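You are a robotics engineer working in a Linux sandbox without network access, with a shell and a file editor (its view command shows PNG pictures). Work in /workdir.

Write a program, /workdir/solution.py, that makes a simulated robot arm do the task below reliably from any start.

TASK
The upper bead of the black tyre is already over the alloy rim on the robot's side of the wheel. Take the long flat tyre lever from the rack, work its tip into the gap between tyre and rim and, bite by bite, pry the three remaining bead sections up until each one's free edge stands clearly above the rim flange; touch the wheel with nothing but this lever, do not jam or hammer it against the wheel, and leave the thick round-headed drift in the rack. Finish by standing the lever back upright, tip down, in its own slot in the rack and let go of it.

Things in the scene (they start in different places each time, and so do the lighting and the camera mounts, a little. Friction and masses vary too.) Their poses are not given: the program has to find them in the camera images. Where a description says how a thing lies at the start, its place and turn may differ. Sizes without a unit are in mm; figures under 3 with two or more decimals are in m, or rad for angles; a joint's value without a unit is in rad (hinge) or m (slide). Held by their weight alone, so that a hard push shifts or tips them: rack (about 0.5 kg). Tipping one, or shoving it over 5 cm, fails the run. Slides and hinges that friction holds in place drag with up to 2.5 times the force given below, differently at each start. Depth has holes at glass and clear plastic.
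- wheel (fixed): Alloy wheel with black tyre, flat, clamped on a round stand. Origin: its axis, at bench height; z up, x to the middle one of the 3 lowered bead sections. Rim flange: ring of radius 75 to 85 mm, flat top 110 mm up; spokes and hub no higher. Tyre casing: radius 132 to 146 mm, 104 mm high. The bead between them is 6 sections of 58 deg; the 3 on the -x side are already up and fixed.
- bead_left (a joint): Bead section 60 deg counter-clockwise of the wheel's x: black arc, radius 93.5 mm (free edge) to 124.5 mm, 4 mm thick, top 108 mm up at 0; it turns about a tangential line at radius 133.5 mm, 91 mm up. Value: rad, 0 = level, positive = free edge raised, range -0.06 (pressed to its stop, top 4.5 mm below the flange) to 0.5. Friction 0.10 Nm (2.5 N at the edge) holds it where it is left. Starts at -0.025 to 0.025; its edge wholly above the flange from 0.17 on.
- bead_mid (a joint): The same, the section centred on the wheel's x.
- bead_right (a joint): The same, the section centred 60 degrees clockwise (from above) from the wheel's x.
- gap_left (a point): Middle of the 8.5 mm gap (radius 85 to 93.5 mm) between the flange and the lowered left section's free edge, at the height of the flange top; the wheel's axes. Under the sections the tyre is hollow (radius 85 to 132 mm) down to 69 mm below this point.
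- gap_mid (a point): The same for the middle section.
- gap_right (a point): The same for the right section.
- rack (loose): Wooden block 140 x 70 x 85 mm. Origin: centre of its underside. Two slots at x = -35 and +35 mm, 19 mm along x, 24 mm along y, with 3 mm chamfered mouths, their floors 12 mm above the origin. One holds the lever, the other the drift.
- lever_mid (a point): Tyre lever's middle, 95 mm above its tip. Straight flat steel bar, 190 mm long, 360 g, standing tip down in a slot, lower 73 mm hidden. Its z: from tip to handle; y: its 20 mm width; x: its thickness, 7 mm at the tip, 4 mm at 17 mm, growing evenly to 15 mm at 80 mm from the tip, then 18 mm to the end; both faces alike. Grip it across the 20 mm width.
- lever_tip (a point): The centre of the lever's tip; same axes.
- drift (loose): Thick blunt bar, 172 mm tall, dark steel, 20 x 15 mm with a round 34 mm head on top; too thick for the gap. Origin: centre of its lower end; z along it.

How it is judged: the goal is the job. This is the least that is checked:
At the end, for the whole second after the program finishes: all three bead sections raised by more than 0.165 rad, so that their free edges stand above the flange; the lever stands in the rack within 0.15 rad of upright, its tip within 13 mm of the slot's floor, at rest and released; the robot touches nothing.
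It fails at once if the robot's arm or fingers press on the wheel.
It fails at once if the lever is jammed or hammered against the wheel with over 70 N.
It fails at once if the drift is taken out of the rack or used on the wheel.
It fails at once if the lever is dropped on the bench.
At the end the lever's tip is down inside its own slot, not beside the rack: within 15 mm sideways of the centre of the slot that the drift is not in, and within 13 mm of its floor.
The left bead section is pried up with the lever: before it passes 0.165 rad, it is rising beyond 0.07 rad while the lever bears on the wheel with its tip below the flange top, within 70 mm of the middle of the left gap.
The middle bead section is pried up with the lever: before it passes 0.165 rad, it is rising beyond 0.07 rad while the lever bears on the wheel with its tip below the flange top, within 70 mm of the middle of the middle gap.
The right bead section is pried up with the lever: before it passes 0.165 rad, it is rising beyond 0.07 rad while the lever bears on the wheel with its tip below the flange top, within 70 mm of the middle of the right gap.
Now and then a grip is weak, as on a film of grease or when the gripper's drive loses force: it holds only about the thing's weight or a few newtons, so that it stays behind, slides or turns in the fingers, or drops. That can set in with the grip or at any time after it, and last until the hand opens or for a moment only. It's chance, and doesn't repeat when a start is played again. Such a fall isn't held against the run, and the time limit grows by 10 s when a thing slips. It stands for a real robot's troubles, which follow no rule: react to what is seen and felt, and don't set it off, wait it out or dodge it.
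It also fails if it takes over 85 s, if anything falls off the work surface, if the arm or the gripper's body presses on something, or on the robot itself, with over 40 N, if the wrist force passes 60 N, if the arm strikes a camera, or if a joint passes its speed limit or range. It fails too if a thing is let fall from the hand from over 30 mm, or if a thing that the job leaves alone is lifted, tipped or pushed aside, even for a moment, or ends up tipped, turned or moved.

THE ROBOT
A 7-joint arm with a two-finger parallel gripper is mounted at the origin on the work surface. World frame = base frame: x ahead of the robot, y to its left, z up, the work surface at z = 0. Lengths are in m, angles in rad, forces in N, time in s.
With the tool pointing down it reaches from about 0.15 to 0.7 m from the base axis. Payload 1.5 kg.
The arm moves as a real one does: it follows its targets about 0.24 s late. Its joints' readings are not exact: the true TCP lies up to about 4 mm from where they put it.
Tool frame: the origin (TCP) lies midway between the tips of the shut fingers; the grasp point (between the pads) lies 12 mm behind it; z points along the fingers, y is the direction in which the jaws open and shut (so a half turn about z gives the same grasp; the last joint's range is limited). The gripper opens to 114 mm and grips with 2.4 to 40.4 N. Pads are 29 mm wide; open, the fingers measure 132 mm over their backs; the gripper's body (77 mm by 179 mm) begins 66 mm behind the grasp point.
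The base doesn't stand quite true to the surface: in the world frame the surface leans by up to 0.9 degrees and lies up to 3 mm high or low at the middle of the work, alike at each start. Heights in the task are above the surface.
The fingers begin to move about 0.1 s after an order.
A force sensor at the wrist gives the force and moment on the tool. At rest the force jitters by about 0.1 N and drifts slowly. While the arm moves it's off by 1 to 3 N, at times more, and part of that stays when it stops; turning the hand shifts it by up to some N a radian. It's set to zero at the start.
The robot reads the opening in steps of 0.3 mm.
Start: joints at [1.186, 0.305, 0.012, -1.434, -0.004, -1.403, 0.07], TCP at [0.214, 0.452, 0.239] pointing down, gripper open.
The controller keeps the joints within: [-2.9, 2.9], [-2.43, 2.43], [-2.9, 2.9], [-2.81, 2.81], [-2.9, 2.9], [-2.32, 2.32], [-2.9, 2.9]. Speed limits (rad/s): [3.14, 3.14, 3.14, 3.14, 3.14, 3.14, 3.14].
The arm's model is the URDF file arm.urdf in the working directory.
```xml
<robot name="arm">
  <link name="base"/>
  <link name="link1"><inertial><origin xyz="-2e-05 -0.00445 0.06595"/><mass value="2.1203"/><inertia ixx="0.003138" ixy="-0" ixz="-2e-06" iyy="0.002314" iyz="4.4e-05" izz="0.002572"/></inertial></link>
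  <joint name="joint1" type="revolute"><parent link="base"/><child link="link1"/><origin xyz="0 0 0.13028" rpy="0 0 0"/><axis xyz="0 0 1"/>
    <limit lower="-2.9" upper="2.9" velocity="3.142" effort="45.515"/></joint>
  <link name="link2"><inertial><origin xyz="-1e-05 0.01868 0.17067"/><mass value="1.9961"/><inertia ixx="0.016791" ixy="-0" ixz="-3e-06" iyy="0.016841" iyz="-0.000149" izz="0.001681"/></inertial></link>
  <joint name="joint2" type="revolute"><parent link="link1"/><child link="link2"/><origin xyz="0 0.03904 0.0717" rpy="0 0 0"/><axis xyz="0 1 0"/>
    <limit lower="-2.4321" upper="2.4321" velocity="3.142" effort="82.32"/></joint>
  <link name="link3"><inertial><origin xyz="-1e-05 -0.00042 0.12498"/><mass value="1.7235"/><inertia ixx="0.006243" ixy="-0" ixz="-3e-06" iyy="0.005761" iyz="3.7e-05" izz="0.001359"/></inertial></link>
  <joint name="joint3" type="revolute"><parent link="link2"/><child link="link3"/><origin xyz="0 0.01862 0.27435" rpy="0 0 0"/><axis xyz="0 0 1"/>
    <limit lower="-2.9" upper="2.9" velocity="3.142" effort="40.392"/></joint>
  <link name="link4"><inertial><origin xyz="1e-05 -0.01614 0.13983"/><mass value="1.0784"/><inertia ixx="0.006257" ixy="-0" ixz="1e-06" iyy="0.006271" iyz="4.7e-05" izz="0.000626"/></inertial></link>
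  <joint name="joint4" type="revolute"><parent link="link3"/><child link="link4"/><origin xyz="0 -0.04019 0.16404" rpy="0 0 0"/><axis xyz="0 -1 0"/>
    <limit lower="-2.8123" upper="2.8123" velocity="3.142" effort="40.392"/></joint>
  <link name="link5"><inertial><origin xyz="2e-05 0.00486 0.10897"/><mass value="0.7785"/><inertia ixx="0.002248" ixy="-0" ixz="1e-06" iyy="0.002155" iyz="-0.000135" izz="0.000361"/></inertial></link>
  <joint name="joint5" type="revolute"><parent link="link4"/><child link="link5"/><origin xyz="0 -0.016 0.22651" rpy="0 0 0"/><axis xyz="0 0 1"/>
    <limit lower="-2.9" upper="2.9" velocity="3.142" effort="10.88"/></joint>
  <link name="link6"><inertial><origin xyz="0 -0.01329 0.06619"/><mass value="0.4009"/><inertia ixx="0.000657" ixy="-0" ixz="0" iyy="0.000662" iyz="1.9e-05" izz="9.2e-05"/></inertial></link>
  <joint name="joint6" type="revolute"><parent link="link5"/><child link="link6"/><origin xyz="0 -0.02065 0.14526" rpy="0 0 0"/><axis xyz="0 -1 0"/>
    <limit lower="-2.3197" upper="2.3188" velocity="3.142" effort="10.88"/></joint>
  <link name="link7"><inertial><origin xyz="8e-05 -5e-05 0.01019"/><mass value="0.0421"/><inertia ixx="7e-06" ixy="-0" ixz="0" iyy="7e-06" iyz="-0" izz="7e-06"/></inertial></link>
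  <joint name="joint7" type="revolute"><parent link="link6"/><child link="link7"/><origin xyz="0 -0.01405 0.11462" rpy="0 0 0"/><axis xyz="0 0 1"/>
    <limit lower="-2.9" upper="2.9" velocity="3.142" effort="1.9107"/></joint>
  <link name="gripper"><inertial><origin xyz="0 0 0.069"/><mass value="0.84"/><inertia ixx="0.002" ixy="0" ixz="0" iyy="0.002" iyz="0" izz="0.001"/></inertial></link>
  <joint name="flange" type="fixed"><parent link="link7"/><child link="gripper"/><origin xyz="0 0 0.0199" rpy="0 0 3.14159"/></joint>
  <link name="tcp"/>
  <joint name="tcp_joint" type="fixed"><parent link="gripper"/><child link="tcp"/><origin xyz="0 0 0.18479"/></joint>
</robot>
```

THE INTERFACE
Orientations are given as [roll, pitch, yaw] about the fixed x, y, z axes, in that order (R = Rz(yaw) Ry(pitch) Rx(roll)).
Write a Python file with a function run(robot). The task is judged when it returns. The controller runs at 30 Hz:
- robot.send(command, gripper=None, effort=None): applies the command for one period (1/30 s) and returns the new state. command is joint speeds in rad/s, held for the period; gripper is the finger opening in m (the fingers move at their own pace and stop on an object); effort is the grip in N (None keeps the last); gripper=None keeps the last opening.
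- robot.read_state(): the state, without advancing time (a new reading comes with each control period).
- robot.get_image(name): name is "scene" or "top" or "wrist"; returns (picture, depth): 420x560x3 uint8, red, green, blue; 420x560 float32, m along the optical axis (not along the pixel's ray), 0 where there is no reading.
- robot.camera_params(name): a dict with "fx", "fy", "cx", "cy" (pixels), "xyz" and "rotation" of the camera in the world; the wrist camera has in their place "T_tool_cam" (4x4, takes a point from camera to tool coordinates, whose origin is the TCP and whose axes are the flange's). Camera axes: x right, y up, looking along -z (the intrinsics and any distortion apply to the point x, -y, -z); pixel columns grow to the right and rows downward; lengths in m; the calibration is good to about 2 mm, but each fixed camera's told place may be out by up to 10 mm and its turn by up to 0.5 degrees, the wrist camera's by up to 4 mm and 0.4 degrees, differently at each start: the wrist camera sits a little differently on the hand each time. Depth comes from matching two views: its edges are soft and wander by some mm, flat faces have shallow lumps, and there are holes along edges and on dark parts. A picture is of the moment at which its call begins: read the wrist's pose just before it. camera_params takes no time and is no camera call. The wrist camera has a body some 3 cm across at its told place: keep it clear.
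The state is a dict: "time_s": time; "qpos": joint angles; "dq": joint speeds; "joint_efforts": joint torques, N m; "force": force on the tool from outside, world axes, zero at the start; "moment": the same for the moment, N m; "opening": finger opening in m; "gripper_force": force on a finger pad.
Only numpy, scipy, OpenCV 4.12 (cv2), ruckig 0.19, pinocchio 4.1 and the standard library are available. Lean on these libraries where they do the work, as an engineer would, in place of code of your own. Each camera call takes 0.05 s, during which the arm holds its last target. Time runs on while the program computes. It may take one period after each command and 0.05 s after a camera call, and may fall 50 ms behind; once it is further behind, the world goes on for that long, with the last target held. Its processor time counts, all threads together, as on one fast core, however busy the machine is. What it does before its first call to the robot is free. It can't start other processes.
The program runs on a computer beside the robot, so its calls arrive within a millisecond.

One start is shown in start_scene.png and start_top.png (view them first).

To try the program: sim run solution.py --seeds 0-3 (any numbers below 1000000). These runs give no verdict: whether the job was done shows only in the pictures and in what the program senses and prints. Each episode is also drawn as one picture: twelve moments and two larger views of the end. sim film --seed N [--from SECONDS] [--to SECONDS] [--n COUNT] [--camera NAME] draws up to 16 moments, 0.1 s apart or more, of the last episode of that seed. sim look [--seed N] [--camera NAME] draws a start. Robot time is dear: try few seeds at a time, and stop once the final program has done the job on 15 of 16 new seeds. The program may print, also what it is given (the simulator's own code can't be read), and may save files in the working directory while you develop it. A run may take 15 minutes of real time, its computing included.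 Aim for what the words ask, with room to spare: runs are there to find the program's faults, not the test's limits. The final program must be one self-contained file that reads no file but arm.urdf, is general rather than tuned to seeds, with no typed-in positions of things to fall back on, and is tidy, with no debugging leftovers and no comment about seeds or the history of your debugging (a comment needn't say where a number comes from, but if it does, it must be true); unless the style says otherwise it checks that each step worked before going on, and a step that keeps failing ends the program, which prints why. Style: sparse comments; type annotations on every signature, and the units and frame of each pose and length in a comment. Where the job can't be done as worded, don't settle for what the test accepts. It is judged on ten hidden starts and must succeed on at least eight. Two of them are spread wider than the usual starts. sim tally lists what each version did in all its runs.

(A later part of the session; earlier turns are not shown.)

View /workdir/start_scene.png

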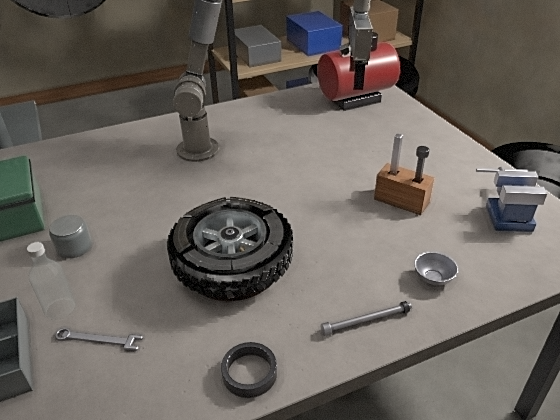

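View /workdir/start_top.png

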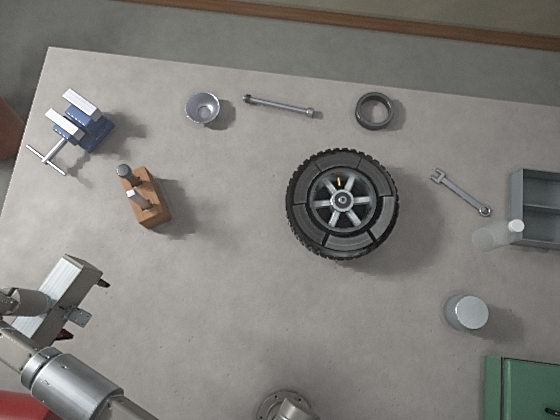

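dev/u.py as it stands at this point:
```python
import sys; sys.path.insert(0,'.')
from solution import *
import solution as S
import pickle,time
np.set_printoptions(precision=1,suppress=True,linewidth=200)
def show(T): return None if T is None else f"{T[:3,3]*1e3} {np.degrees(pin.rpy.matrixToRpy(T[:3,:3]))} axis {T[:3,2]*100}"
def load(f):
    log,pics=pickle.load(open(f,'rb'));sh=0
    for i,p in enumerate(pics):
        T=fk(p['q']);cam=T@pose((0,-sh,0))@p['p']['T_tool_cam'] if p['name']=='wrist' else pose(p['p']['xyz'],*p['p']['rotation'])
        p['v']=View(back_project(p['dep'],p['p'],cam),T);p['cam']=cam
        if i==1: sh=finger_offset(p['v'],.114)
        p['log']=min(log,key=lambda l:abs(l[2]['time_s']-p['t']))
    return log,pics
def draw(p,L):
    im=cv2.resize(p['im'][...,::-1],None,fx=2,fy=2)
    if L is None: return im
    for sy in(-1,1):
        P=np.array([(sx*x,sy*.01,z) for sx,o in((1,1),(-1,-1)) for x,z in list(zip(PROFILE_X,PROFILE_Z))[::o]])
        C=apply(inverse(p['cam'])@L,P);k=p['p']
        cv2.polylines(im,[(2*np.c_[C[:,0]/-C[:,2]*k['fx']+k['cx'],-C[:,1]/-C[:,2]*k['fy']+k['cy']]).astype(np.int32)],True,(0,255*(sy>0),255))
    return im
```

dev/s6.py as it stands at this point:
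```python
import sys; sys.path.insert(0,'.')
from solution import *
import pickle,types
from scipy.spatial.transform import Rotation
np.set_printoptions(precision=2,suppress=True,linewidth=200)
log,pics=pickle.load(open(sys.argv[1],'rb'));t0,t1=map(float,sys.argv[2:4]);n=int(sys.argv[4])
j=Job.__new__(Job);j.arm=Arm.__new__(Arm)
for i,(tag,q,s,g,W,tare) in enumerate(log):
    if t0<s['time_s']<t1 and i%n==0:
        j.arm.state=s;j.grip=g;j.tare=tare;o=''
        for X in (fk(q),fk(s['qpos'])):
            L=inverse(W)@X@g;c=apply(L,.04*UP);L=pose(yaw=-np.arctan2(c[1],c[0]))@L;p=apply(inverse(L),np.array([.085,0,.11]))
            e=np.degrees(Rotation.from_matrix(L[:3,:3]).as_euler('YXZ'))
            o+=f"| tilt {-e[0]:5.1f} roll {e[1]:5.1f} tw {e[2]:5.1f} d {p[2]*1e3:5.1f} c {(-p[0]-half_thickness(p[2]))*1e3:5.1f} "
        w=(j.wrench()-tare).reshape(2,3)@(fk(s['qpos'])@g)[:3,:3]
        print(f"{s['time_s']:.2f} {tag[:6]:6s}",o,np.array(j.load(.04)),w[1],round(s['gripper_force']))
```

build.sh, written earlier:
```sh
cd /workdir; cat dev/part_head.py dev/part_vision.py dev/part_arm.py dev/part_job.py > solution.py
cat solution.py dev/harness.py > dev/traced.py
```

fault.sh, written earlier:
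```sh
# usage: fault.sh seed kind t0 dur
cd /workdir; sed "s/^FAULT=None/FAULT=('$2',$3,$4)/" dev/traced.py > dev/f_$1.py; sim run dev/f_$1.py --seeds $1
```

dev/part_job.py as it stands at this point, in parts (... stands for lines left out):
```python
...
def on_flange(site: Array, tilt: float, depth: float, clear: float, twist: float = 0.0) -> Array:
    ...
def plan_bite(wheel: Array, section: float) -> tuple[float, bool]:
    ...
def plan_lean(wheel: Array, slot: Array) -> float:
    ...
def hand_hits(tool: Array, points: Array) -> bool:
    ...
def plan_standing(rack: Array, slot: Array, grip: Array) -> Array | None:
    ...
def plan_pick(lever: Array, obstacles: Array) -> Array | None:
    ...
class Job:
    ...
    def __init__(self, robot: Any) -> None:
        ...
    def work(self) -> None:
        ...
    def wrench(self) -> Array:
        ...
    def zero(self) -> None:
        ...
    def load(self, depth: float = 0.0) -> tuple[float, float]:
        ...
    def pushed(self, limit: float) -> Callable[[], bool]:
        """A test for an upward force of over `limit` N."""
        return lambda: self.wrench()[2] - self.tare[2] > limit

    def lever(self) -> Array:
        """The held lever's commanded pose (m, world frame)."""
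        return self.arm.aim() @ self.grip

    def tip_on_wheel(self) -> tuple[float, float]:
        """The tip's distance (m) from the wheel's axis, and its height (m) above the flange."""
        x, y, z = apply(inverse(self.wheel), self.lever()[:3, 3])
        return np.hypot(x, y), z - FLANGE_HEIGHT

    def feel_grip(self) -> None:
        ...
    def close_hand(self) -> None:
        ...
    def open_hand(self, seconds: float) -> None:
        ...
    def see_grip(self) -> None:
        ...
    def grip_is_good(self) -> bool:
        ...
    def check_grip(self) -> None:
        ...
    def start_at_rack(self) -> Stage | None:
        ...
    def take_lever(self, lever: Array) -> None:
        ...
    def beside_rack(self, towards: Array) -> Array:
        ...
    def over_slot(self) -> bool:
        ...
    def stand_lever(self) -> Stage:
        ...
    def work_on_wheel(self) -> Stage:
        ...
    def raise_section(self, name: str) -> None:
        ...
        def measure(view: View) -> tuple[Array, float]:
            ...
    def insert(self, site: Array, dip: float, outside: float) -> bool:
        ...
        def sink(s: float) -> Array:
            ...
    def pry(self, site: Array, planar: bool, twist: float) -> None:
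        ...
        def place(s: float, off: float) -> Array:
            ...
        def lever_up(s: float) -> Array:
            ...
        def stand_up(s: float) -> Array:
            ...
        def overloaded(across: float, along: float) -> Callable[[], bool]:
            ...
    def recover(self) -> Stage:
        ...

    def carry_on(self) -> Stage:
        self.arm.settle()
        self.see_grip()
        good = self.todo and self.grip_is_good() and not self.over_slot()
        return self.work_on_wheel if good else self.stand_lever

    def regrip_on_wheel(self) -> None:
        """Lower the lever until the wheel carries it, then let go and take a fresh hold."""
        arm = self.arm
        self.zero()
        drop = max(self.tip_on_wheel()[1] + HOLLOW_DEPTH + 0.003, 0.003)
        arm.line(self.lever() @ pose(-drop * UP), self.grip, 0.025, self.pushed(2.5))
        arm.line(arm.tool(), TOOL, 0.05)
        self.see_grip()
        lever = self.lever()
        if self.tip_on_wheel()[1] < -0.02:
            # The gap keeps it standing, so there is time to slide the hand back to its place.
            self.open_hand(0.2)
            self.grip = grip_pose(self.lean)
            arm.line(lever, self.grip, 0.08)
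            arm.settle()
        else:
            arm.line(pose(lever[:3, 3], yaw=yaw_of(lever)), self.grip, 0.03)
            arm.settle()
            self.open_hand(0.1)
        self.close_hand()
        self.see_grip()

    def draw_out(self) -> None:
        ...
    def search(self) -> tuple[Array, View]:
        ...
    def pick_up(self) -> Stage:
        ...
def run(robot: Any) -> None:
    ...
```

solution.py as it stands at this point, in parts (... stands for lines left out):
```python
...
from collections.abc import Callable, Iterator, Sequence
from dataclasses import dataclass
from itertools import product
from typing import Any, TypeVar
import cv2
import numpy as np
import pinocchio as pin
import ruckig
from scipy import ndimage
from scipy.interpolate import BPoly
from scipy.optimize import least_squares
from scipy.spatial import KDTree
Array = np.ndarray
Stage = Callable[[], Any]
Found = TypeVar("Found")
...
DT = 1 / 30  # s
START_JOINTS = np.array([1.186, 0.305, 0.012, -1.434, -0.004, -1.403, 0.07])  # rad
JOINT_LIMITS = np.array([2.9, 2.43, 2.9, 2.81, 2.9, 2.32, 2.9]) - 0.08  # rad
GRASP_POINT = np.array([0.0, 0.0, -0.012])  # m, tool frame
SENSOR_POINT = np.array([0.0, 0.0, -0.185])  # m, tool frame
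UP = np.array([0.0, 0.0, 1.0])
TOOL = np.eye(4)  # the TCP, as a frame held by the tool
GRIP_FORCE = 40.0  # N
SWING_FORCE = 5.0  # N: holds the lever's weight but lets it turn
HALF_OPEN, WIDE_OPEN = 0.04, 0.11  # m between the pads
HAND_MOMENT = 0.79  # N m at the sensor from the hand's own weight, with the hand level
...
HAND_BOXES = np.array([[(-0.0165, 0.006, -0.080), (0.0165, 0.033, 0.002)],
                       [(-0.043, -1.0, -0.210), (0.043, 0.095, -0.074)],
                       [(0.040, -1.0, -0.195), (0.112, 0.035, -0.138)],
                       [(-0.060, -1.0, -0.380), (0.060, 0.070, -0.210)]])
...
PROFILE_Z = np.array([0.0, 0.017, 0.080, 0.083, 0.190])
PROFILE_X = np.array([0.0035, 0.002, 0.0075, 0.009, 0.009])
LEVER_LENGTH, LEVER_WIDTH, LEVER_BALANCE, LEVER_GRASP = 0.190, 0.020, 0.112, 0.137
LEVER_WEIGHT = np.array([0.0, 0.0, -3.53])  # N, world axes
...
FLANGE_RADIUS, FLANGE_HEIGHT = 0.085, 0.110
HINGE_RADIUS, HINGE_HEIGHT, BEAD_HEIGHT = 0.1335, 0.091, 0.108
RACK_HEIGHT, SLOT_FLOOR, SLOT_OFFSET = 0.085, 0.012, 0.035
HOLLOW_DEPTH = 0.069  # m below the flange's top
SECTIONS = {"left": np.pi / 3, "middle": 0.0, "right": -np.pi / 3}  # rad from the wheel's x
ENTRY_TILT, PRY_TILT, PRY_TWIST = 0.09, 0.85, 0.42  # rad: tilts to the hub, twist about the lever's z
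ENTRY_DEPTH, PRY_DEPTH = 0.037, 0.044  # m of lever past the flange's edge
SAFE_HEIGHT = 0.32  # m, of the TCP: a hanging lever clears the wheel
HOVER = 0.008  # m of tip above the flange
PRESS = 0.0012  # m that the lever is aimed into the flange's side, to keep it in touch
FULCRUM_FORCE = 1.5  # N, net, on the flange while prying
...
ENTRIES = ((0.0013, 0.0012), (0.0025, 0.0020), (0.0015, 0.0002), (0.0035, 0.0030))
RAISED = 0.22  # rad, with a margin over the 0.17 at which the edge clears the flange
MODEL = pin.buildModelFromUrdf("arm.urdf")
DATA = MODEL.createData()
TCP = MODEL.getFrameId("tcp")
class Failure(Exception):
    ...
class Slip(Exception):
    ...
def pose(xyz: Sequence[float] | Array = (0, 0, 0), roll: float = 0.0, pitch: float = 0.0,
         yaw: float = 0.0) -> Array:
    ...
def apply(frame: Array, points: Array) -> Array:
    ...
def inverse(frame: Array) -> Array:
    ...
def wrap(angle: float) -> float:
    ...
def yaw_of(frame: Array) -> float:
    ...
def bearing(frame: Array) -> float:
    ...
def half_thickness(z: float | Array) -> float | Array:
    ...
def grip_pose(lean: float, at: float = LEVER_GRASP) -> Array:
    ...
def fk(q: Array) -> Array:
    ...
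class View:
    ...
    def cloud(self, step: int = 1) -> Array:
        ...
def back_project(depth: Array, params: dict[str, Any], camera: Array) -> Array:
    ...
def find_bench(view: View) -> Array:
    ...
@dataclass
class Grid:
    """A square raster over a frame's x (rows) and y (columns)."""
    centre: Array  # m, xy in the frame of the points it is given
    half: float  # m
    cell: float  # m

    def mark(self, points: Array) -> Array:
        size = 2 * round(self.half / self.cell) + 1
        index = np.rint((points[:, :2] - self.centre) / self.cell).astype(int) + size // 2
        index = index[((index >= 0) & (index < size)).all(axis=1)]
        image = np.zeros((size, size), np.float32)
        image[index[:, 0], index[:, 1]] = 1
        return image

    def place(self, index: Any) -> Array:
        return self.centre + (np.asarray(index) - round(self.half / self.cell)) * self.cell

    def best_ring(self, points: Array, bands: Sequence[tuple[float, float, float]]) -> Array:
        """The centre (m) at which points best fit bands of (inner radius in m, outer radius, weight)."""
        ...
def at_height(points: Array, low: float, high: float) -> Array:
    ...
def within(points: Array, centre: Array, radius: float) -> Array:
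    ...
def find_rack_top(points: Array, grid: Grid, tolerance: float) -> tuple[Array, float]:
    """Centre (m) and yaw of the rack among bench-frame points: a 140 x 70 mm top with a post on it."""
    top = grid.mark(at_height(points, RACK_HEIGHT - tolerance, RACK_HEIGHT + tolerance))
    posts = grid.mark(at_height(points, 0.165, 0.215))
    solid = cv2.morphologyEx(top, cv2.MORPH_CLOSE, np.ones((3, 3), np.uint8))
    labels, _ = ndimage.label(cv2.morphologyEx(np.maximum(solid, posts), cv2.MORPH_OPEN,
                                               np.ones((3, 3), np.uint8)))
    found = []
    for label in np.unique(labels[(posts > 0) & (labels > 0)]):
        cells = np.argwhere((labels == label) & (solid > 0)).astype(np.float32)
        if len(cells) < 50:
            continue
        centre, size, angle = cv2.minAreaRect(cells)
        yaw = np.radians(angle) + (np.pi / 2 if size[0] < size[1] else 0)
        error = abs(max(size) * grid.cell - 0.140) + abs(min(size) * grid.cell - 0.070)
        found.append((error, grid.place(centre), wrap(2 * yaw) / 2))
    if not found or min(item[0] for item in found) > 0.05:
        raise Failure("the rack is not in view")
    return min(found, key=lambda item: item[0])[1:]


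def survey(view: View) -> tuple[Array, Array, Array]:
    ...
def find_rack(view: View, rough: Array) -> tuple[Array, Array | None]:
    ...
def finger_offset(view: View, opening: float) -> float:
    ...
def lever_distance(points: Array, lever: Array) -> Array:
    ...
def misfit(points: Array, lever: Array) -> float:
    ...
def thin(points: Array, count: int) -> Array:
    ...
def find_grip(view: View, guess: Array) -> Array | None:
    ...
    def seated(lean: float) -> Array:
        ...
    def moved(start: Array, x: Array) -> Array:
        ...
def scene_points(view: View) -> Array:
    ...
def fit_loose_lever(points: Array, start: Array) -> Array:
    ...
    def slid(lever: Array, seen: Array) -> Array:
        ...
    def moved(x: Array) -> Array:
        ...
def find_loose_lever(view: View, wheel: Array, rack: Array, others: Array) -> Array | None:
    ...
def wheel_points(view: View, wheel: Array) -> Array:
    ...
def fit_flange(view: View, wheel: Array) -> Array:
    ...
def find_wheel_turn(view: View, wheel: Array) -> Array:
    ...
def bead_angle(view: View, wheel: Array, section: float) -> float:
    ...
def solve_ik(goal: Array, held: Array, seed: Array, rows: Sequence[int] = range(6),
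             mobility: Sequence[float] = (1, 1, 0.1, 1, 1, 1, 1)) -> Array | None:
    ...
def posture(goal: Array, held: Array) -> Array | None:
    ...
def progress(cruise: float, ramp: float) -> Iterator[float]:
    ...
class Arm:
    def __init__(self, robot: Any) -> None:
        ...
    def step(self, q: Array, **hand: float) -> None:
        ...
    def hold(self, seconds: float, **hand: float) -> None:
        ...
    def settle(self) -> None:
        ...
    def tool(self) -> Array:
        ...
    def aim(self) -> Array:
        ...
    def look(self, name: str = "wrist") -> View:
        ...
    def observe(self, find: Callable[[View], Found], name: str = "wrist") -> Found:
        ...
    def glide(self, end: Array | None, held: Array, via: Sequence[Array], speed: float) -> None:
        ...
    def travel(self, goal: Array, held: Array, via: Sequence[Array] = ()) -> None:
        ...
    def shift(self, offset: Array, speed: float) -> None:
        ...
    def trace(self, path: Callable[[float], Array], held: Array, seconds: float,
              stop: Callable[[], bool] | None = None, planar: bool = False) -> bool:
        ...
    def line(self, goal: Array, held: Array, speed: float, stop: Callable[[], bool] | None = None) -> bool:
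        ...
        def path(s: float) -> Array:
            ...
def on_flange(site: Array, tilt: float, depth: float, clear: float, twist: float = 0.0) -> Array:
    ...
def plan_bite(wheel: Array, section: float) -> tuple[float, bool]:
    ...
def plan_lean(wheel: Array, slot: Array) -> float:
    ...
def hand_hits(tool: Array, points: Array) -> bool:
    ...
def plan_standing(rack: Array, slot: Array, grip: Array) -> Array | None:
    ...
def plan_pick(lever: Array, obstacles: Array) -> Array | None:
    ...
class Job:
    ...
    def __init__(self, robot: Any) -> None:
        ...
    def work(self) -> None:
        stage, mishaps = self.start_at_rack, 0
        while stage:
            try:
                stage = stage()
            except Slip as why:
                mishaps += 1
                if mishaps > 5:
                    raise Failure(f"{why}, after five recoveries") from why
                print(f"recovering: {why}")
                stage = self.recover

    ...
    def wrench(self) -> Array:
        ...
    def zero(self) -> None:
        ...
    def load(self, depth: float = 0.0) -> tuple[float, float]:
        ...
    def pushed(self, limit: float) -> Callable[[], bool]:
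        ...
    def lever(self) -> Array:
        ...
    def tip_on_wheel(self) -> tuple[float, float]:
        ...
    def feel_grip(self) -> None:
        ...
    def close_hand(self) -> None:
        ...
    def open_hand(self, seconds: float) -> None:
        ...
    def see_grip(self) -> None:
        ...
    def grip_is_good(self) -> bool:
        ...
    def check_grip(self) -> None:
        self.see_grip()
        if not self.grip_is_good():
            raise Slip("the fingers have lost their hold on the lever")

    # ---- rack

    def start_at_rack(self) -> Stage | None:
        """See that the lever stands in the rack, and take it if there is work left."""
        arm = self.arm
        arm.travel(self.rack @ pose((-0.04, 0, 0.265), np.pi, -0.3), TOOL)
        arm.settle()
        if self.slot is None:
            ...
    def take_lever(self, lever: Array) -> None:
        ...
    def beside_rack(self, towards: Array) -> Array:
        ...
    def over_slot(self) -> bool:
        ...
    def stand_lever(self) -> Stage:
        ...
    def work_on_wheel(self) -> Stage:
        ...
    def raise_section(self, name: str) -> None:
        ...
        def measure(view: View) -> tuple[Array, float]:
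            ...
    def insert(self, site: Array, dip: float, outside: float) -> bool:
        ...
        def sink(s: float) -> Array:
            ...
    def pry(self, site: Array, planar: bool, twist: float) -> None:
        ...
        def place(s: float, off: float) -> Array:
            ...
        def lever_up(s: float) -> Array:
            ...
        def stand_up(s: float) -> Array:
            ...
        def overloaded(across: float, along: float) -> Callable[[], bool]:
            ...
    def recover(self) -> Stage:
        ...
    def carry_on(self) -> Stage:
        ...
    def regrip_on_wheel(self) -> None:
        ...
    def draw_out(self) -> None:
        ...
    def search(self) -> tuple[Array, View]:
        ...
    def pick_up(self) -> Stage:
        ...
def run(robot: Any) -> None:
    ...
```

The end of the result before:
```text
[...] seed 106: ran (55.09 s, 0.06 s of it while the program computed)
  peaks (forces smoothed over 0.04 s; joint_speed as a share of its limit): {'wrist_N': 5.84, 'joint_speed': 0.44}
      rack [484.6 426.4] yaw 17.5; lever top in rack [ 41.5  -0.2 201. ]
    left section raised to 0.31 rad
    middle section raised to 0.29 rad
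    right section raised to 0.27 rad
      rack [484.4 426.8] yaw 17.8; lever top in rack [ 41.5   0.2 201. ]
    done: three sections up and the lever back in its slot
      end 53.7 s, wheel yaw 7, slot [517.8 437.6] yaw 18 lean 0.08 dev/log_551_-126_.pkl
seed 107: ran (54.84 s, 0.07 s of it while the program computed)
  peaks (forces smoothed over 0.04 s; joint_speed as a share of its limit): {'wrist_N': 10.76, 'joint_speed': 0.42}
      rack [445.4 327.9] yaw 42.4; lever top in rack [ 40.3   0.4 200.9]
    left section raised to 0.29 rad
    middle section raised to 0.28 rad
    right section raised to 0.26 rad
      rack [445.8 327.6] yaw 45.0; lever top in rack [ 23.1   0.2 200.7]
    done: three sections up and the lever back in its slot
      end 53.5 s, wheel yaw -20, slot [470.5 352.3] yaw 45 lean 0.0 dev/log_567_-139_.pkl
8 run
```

```bash
cd /workdir; cat > dev/t6.py <<'E'
from u import *
import glob
log,pics=load('dev/log_567_-139_.pkl')
for tag,q,s,g,W,tare in log[::3]:
    if tag in('take_lever','stand_lever') and (4.0<s['time_s']<6.8 or s['time_s']>47): print(round(s['time_s'],2),(fk(s['qpos'])@g)[:3,3]*1e3,s['force'],s['moment']*10,round(s['opening']*1e3,1))
F=[(np.linalg.norm(l[2]['force']),l[2]['time_s'],l[0]) for l in log];print(max(F))
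a,b=pics[2],pics[-1]
cv2.imwrite('dev/a.png',np.hstack([cv2.resize(x[100:300,200:380],None,fx=3,fy=3) for x in(a['im'][...,::-1],b['im'][...,::-1],cv2.absdiff(a['im'],b['im'])*3)]))
E
python3 dev/t6.py
```

```text
4.08 [469.9 351.8  12.8] [0.4 0.3 0.1] [ 0.1 -0.2  0.1] 39.9
4.18 [469.8 351.5   8.2] [-0.3  0.2 -1.1] [ 0.2 -0.2 -0. ] 39.9
4.28 [470.  351.3   6.2] [ 0.2 -0.  -0.2] [ 0.1 -0.2 -0.1] 39.9
4.38 [470.2 351.2   5.3] [ 0.1 -0.3 -0.3] [ 0.1 -0.2 -0.1] 39.9
4.48 [470.2 351.1   5. ] [ 0.3 -0.1 -0. ] [ 0.1 -0.2  0.1] 39.9
4.58 [470.2 351.1   4.8] [ 0.2 -0.1 -0.3] [ 0.1 -0.3  0. ] 36.2
4.68 [470.2 351.    4.7] [ 0.2 -0.  -0.4] [ 0.3 -0.2 -0. ] 26.0
4.78 [470.3 350.6   4.7] [ 0.3 -0.3 -0.3] [-0.1  0.1 -0. ] 19.8
4.88 [470.3 350.7   4.7] [-0.2 -0.1  0.1] [-0.1 -0.1 -0.1] 19.8
4.98 [470.3 350.7   4.7] [0. 0. 0.] [-0.2 -0.   0. ] 19.8
5.08 [470.3 350.7   4.7] [ 0.1 -0.  -0.1] [-0.4 -0.1 -0. ] 19.8
5.18 [470.2 350.7   4.7] [ 0.2  0.2 -0.1] [-0.2 -0.3 -0. ] 19.8
5.28 [468.8 350.2   5.1] [ 0.4  0.1 -4.6] [ 0.6 -0.9  0.1] 19.8
5.38 [467.7 349.7  10.1] [ 1.7  0.4 -4.4] [ 0.4 -0.8  0.1] 19.8
5.48 [466.6 348.8  17.9] [ 0.3  0.1 -4.1] [ 0.2  0.5 -0. ] 19.8
5.58 [468.2 349.9  27.2] [-1.  -0.5 -3.5] [ 0.1 -0.1  0.2] 19.8
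5.68 [469.8 351.4  36. ] [ 0.6 -0.2 -3.3] [-0.1  0.1  0. ] 19.8
5.78 [470.5 351.8  41.3] [ 0.3 -0.8 -3.5] [ 0.  -0.2  0.1] 19.8
5.88 [470.5 352.2  43.7] [ 0.   0.3 -4.1] [0.3 0.1 0.1] 19.8
6.03 [470.3 351.8  45. ] [ 0.3  0.3 -3.7] [-0.1  0.   0. ] 19.8
6.13 [470.5 351.6  45.3] [ 0.4  0.3 -3.8] [-0. -0. -0.] 19.8
6.23 [470.4 351.4  46.7] [ 0.2 -0.  -4.1] [ 0.1 -0.1 -0. ] 19.8
6.33 [470.4 351.2  52.1] [-0.9  0.  -3.9] [-0.1 -0.1  0. ] 19.8
6.43 [471.  351.4  62.5] [ 0.7  0.3 -3.3] [ 0.1 -0.   0.1] 19.8
6.53 [471.7 351.7  75.5] [ 0.1  1.2 -4.1] [0.1 0.  0.1] 19.8
6.63 [472.2 351.9  86.7] [ 1.3  0.9 -3.4] [0.  0.1 0.2] 19.8
47.13 [472.8 349.9  94.1] [-0.1 -0.4 -3.3] [-0. -0.  0.] 19.8
47.23 [472.4 350.4  93.9] [ 0.6 -0.3 -3.4] [-0.3 -0.1  0.1] 19.8
47.33 [471.9 351.   93.6] [ 0.3 -0.3 -3.6] [-0.1  0.  -0. ] 19.8
47.43 [471.7 351.3  92.8] [ 0.3  0.  -3.4] [-0.1  0.2  0. ] 19.8
47.53 [471.5 351.5  91. ] [ 0.3 -0.1 -3.1] [-0.2 -0.  -0. ] 19.8
47.63 [471.4 351.6  88.6] [ 0.4  0.2 -3.4] [-0.2  0.1  0.1] 19.8
47.73 [471.2 351.7  86.6] [ 0.2 -0.1 -3.9] [-0.  0.  0.] 19.8
47.83 [471.3 351.7  85.4] [ 0.1  0.3 -3.5] [-0.2 -0.   0.1] 19.8
47.93 [471.3 351.8  85. ] [ 0.2  0.2 -3.6] [-0.1  0.   0.1] 19.8
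48.03 [471.4 351.8  84.7] [ 0.4  0.2 -3.3] [-0.2  0.   0.1] 19.8
48.13 [471.5 351.8  83.8] [ 0.4  0.2 -3.3] [-0.3  0.1  0.1] 19.8
48.23 [471.4 351.9  81.6] [ 0.   0.4 -3.6] [-0.   0.1 -0.1] 19.8
48.33 [471.4 351.8  78.6] [ 0.5  0.2 -3.7] [-0.2  0.2  0.1] 19.8
48.43 [471.2 351.9  75.4] [-0.1 -0.1 -3.5] [ 0.   0.2 -0. ] 19.8
48.53 [471.3 351.9  72. ] [-0.2  0.2 -3.7] [-0.3  0.1 -0. ] 19.8
48.63 [471.2 351.9  68.7] [-0.2 -0.2 -3.5] [-0.2 -0.  -0.1] 19.8
48.73 [471.2 351.9  66.1] [ 0.1 -0.1 -4. ] [ 0.  -0.  -0.1] 19.8
48.83 [471.2 351.9  64.6] [ 0.3 -0.  -3.8] [-0.1 -0.1  0.3] 19.8
48.93 [471.3 352.   64. ] [-0.2  0.2 -3.5] [-0.1  0.2  0. ] 19.8
49.03 [471.5 352.1  62.6] [-0.2  0.3 -3.3] [-0.1  0.1  0.1] 19.8
49.13 [471.5 352.1  59.2] [-0.   0.1 -3.3] [-0.1 -0.1 -0. ] 19.8
49.23 [471.3 352.2  53.8] [-0.2  0.2 -3.2] [ 0.  -0.1  0.1] 19.8
49.33 [471.1 352.2  47.4] [-0.5  0.4 -3.5] [-0.2 -0.  -0. ] 19.8
49.43 [471.3 351.9  40.6] [ 0.6  0.1 -3.9] [-0.   0.1  0.1] 19.8
49.53 [471.3 351.8  33.8] [ 0.1 -0.2 -3.2] [-0.2  0.1  0.1] 19.8
49.63 [471.3 351.8  26.9] [-0.4  0.1 -3.6] [ 0.1 -0.1  0. ] 19.8
49.73 [471.3 351.7  20.2] [ 0.2  0.4 -3.9] [-0.1 -0.  -0.1] 19.8
49.83 [471.2 351.6  14.8] [ 0.3  0.1 -3.6] [0.1 0.1 0. ] 19.8
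49.93 [471.2 351.6  11.8] [ 0.   0.1 -4.1] [-0.  -0.1 -0. ] 19.8
50.03 [471.4 351.7  10.6] [-0.1 -0.1 -4. ] [ 0.  -0.1 -0. ] 19.8
50.13 [471.6 351.7   9.9] [-0.   0.2 -3.8] [-0.1 -0.1  0. ] 19.8
50.23 [471.6 351.7   8.9] [-0.1  0.3 -3.6] [-0.2  0.   0.1] 19.8
50.33 [471.5 351.7   7.7] [ 0.2  0.2 -3.5] [-0.2  0.2 -0. ] 19.8
50.43 [471.4 351.6   6.4] [-0.3  0.2 -3.7] [-0.3  0.1 -0.1] 19.8
50.53 [471.4 351.6   5.4] [-0.2  0.2 -3.9] [ 0.  -0.  -0.2] 19.8
50.63 [471.4 351.6   4.9] [-0.1  0.2 -3.7] [-0.1 -0.1 -0.2] 19.8
50.73 [471.5 351.6   4.9] [-0.   0.1 -3.1] [-0.2  0.4 -0.1] 19.8
50.88 [471.7 351.8   4.8] [-0.3 -0.  -2.8] [-0.3  0.5 -0.1] 19.8
50.98 [472.7 352.2   5.3] [ 0.1 -0.   0.4] [ 0.  -0.1 -0.1] 23.6
51.08 [473.  352.6   5.2] [-0.1  0.2  0.3] [ 0.   0.1 -0. ] 33.8
51.18 [472.5 352.3   5.2] [0.  0.1 0. ] [ 0.1 -0.   0. ] 39.1
51.28 [472.3 352.2   5.2] [0.1 0.1 0.1] [-0.  -0.  -0.1] 39.9
51.38 [472.  351.9   5.2] [ 0.1  0.  -0.4] [ 0.1 -0.   0.2] 39.9
51.48 [469.9 350.3   6.3] [-0.3 -0.  -1.1] [ 0.1  0.1 -0.1] 39.9
51.58 [468.8 349.3  15.6] [-0.  -0.8 -1.2] [-0.1  0.1 -0.1] 39.9
51.68 [470.5 350.5  31.1] [-0.3  0.2 -0.1] [ 0.1 -0.1  0.2] 39.9
51.78 [471.8 351.7  47.9] [-0.3  0.6  0.2] [ 0.  -0.2  0.1] 39.9
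51.88 [472.4 352.1  64. ] [ 0.2 -1.  -1.6] [0.1 0.1 0.1] 39.9
(np.float64(12.062530361740222), 28.2833, 'pry')
```

```bash
cd /workdir; cp solution.py dev/old.py; python3 - <<'E'
p='dev/part_vision.py';s=open(p).read()
s=s.replace('''    def mark(self, points: Array) -> Array:
        size = 2 * round(self.half / self.cell) + 1
        index = np.rint((points[:, :2] - self.centre) / self.cell).astype(int) + size // 2
        index = index[((index >= 0) & (index < size)).all(axis=1)]
        image = np.zeros((size, size), np.float32)
        image[index[:, 0], index[:, 1]] = 1
        return image
''','''    def cells(self, points: Array) -> tuple[Array, Array]:
        """Rows and columns of points (m); those outside fall on the border."""
        reach = round(self.half / self.cell)
        index = np.clip(np.rint((points[:, :2] - self.centre) / self.cell).astype(int), -reach, reach) + reach
        return index[:, 0], index[:, 1]

    def mark(self, points: Array) -> Array:
        image = np.zeros((2 * round(self.half / self.cell) + 1,) * 2, np.float32)
        image[self.cells(points)] = 1
        return image
''')
a=s.index('    top = grid.mark(at_height(points, RACK');b=s.index('    if not found or min(')
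s=s[:a]+'''    top = at_height(points, RACK_HEIGHT - tolerance, RACK_HEIGHT + tolerance)
    posts = grid.mark(at_height(points, 0.165, 0.215))
    square = np.ones((3, 3), np.uint8)
    solid = np.maximum(cv2.morphologyEx(grid.mark(top), cv2.MORPH_CLOSE, square), posts)
    labels, _ = ndimage.label(cv2.morphologyEx(solid, cv2.MORPH_OPEN, square))
    found = []
    for label in np.unique(labels[(posts > 0) & (labels > 0)]):
        face = top[labels[grid.cells(top)] == label, :2].astype(np.float32)
        if len(face) < 100:
            continue
        centre, size, angle = cv2.minAreaRect(face)
        yaw = np.radians(angle) + (np.pi / 2 if size[0] < size[1] else 0)
        found.append((abs(max(size) - 0.140) + abs(min(size) - 0.070), np.array(centre), wrap(2 * yaw) / 2))
'''+s[b:]
open(p,'w').write(s)
E
sh dev/build.sh; cat > dev/t7.py <<'E'
from u import *
import glob,old
D=[]
for f in sorted(glob.glob('dev/log_*')):
    log,pics=load(f)
    if pics[-1]['tag']!='start_at_rack': continue
    row=[]
    for m in(old,S):
        w,r,o=m.survey(pics[0]['v']);a,_=m.find_rack(pics[2]['v'],r);b,_=m.find_rack(pics[-1]['v'],r)
        row+=[np.degrees(yaw_of(a)-yaw_of(b)),np.linalg.norm((a-b)[:2,3])*1e3,np.degrees(yaw_of(a)-yaw_of(r)),np.linalg.norm((a-r)[:2,3])*1e3,np.linalg.norm((w-log[-1][4])[:2,3])*1e3]
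    D.append(row)
    if '567_-139' in f: print(np.array(row))
D=np.array(D);np.set_printoptions(precision=2);print(len(D),np.sqrt((D**2).mean(0)),np.abs(D).max(0),sep='\n')
E
OMP_NUM_THREADS=1 python3 dev/t7.py; sh dev/fault.sh 100 slide 9.9 0.04
```

```text
[-0.8  0.5 -0.8 13.   9.1 -0.2  0.6 -0.3 13.6  9.1]
14
[ 0.97  1.08  1.74 11.41 11.41  0.86  1.12  1.5  11.73 11.41]
[ 2.23  2.74  3.95 18.71 18.5   2.53  2.94  2.83 19.55 18.5 ]
seed 100: ran (76.05 s, 0.1 s of it while the program computed)
  peaks (forces smoothed over 0.04 s; joint_speed as a share of its limit): {'wrist_N': 19.21, 'joint_speed': 0.42}
  printed:
      rack [562.5 216.9] yaw 18.2; lever top in rack [ 40.8  -1.3 200.8]
      [2.4] take_lever
      [7.2] work_on_wheel
      [9.9] EMULATED slide
      [10.00] pad force 2.4 opening 20.1
      [10.8] grip moved: 4.1 deg, [ 1.7 -0.   8.9] mm (lean 0.0)
    recovering: the fingers have lost their hold on the lever
      [10.8] recover
      [11.2] regrip_on_wheel
      [13.7] grip moved: 1.2 deg, [ -0.9   0.  -35. ] mm (lean 0.0)
      [14.65] pad force 40.0 opening 19.8
      [16.5] grip moved: -0.0 deg, [-0.   0.  -2.2] mm (lean 0.0)
      [16.5] stand_lever
      rack [562.8 216.7] yaw 17.4; lever top in rack [ 26.4   0.  200.9]
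      [24.8] take_lever
      [28.8] grip moved: 0.9 deg, [-0.1  0.  -0.9] mm (lean 0.0)
      [29.5] work_on_wheel
    left section raised to 0.27 rad
    middle section raised to 0.28 rad
    right section raised to 0.27 rad
      [65.9] stand_lever
      rack [562.5 216.7] yaw 17.5; lever top in rack [ 40.3  -0.6 200.9]
    done: three sections up and the lever back in its slot
      end 74.7 s, wheel yaw -9, slot [595.9 227.2] yaw 17 lean 0.0 dev/log_491_-33_9.9.pkl
seed 100 drawn, picture: /workdir/pics/film_38_100.png
1 run
```

```bash
cd /workdir; python3 - <<'E'
p='dev/part_job.py';s=open(p).read()
a=s.index('    def regrip_on_wheel');b=s.index('        lever = self.lever()\n        if self.tip_on')
s=s[:a]+'''    def rest_on_wheel(self) -> None:
        """Lower the lever until it is felt to bear on the wheel, or seen to slide up in the fingers."""
        arm = self.arm
        self.zero()
        bears = self.pushed(2.5)
        while (room := self.tip_on_wheel()[1] + HOLLOW_DEPTH + 0.003) > 0.001:
            before = self.held_at()
            # No further at a time than would keep the lever's end off the palm, were it to slide.
            step = min(room, max(before - 0.130, 0.004))
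            free = arm.line(self.lever() @ pose(-step * UP), self.grip, 0.025, bears)
            if free:
                arm.hold(0.25)
            self.see_grip()
            if not free or bears() or self.held_at() < before - 0.002:
                break
        arm.line(arm.tool(), TOOL, 0.05)

    def regrip_on_wheel(self) -> None:
        """Let go of the lever while the wheel carries it, and take a fresh hold."""
        arm = self.arm
        self.rest_on_wheel()
        self.see_grip()
'''+s[b:]
s=s.replace('''    def tip_on_wheel(self)''','''    def held_at(self) -> float:
        """The distance (m) from the lever's tip to the grasp point."""
        return apply(inverse(self.grip), GRASP_POINT)[2]

    def tip_on_wheel(self)''')
s=s.replace("        while (room := self.tip_on_wheel()[1] + HOLLOW_DEPTH + 0.003) > 0.001:\n","        for _ in range(12):\n            room = max(self.tip_on_wheel()[1] + HOLLOW_DEPTH + 0.003, 0.0)\n")
s=s.replace("if not free or bears() or self.held_at() < before - 0.002:","if not free or bears() or step == room or self.held_at() < before - 0.002:")
open(p,'w').write(s)
E
sh dev/build.sh;  (sh dev/fault.sh 100 slide 9.9 0.04 > dev/o1 & sh dev/fault.sh 9 weak 15.5 99 > dev/o2; wait); cat dev/o1 dev/o2
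```

```text
seed 100: ran (60.75 s, 0.08 s of it while the program computed)
  peaks (forces smoothed over 0.04 s; joint_speed as a share of its limit): {'wrist_N': 5.95, 'joint_speed': 0.42}
  printed:
      rack [562.5 216.9] yaw 18.2; lever top in rack [ 40.8  -1.3 200.8]
      [2.4] take_lever
      [7.2] work_on_wheel
      [9.9] EMULATED slide
      [10.00] pad force 2.4 opening 20.1
      [10.8] grip moved: 4.1 deg, [ 1.7 -0.   8.9] mm (lean 0.0)
    recovering: the fingers have lost their hold on the lever
      [10.8] recover
      [11.2] regrip_on_wheel
      [12.4] grip moved: 0.7 deg, [ -0.3  -0.  -13.7] mm (lean 0.0)
      [14.03] pad force 40.0 opening 19.8
      [14.6] grip moved: -1.3 deg, [ 1.7  0.  -0.5] mm (lean 0.0)
      [15.9] work_on_wheel
    left section raised to 0.27 rad
    middle section raised to 0.28 rad
    right section raised to 0.27 rad
      [50.6] stand_lever
      rack [562.9 216.6] yaw 17.4; lever top in rack [ 40.4  -0.  200.9]
    done: three sections up and the lever back in its slot
      end 59.4 s, wheel yaw -9, slot [596.3 227.2] yaw 17 lean 0.0 dev/log_491_-33_9.9.pkl
seed 100 drawn, picture: /workdir/pics/film_39_100.png
1 run
seed 9: ran (88.22 s, 0.17 s of it while the program computed)
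  peaks (forces smoothed over 0.04 s; joint_speed as a share of its limit): {'wrist_N': 7.53, 'joint_speed': 0.43}
  printed:
      rack [575.9 279.4] yaw -15.4; lever top in rack [ 40.8  -0.  201.1]
      [1.9] take_lever
      [6.7] work_on_wheel
      [15.5] EMULATED weak
      [15.53] pad force 2.4 opening 20.1
      [19.0] grip moved: -0.8 deg, [ 7.8  0.  -3.4] mm (lean 0.0)
    recovering: the fingers have lost their hold on the lever
      [19.0] recover
      [19.5] grip moved: -3.4 deg, [ 0.1 -0.   3. ] mm (lean 0.0)
      [19.5] regrip_on_wheel
      [23.98] pad force 40.0 opening 19.8
      [25.67] pad force 0.0 opening 0.5
    recovering: the lever is out of the fingers
      [25.7] recover
      [25.70] pad force 0.0 opening 0.5
      [27.0] pick_up
      [36.35] pad force 14.0 opening 19.8
      [37.65] pad force 40.0 opening 19.8
      [38.0] grip moved: -35.0 deg, [-3.6 -0.   7.2] mm (lean 0.0)
      [38.0] stand_lever
      rack [575.8 279.2] yaw -15.7; lever top in rack [ 26.4  -0.1 201.2]
      [46.6] take_lever
      [51.4] work_on_wheel
    left section raised to 0.22 rad
    middle section raised to 0.28 rad
    right section raised to 0.27 rad
      [78.0] stand_lever
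      rack [575.5 279.2] yaw -15.0; lever top in rack [ 41.   -0.6 201.1]
    done: three sections up and the lever back in its slot
      end 86.8 s, wheel yaw -0, slot [609.2 270.2] yaw -15 lean 0.0 dev/log_508_16_15.5.pkl
seed 9 drawn, picture: /workdir/pics/film_40_9.png
1 run
```

```bash
cd /workdir; sim film --seed 9 --from 22.8 --to 26.1 --n 12 --camera wrist; python3 dev/s6.py dev/log_508_16_15.5.pkl 19 25.7 9 | cut -c1-16,66-200
```

View /workdir/pics/part_5_9.png

```text
picture: /workdir/pics/part_5_9.png
19.08 recove | tilt   8.0 roll   0.4 tw -10.1 d  40.9 c   1.5  [-0.15  0.17] [-0.    0.04  0.01] 2
19.38 recove | tilt   6.1 roll   0.2 tw  -1.8 d  34.9 c  -5.4  [0.54 0.53] [ 0.04 -0.14 -0.01] 2
19.73 regrip | tilt   9.4 roll   0.1 tw  -0.3 d  37.1 c  -0.3  [0.02 0.07] [ 0. -0. -0.] 2
20.03 regrip | tilt   9.4 roll   0.0 tw   0.3 d  37.7 c   0.8  [-0.09 -0.34] [-0.    0.02  0.  ] 2
20.33 regrip | tilt   9.5 roll   0.0 tw   0.7 d  41.1 c   1.2  [-0.1  -0.48] [0.01 0.02 0.  ] 2
20.68 regrip | tilt   9.0 roll   0.0 tw   0.2 d  42.5 c  -0.6  [-0.08  0.06] [-0.    0.02 -0.01] 2
20.98 regrip | tilt   9.0 roll   0.0 tw   0.1 d  44.4 c  -0.9  [ 0.02 -0.17] [ 0.   -0.01  0.01] 2
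21.28 regrip | tilt   9.0 roll   0.0 tw   0.1 d  48.0 c  -1.1  [ 0.23 -0.27] [-0.   -0.07 -0.  ] 2
21.63 regrip | tilt   9.1 roll   0.0 tw   0.1 d  48.6 c  -0.9  [ 0.27 -0.12] [ 0.01 -0.08 -0.  ] 2
21.93 regrip | tilt   9.0 roll   0.0 tw   0.2 d  50.8 c  -1.5  [ 0.26 -0.05] [ 0.   -0.07 -0.  ] 2
22.23 regrip | tilt   9.0 roll   0.0 tw   0.1 d  54.0 c  -1.8  [ 0.29 -0.11] [-0.   -0.08  0.  ] 2
22.58 regrip | tilt   9.4 roll   0.0 tw   0.2 d  54.5 c  -1.5  [0.32 0.03] [ 0.   -0.08  0.  ] 2
22.88 regrip | tilt   9.4 roll  -0.0 tw   0.1 d  57.1 c  -1.7  [0.37 0.89] [ 0.01 -0.08  0.01] 2
23.18 regrip | tilt   9.4 roll  -0.0 tw   0.2 d  59.5 c  -1.8  [0.29 3.04] [ 0.08 -0.02 -0.02] 2
23.53 regrip | tilt   9.5 roll  -0.0 tw   0.3 d  60.1 c  -1.7  [0.31 3.82] [ 0.05 -0.01 -0.02] 2
23.83 regrip | tilt   9.5 roll  -0.0 tw   0.3 d  60.1 c  -1.7  [0.25 3.78] [ 0.03  0.01 -0.01] 2
24.18 regrip | tilt   5.2 roll  -0.0 tw   0.3 d  60.5 c  -0.3  [0.23 3.51] [-0.01 -0.06  0.01] 0
24.48 regrip | tilt   5.6 roll   0.1 tw  -0.3 d  62.0 c   0.6  [0.42 3.59] [-0.01 -0.11  0.02] 0
24.78 regrip | tilt   8.5 roll   0.1 tw   0.6 d  60.3 c  -2.7  [0.49 3.77] [ 0.04 -0.13  0.01] 0
25.08 regrip | tilt   9.5 roll  -0.0 tw   0.2 d  59.6 c  -1.4  [0.55 3.81] [ 0.01 -0.15  0.  ] 0
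25.38 regrip | tilt   9.5 roll   0.0 tw   0.5 d  59.5 c  -2.0  [0.48 4.2 ] [-0.03 -0.13 -0.01] 0
```

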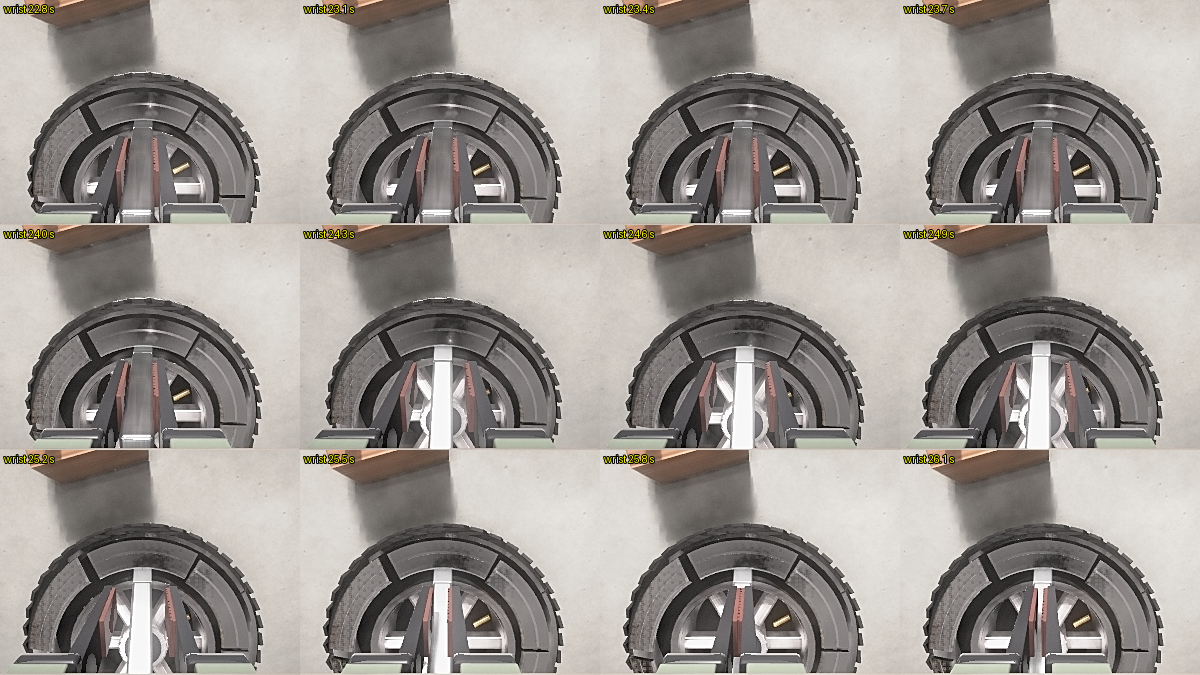

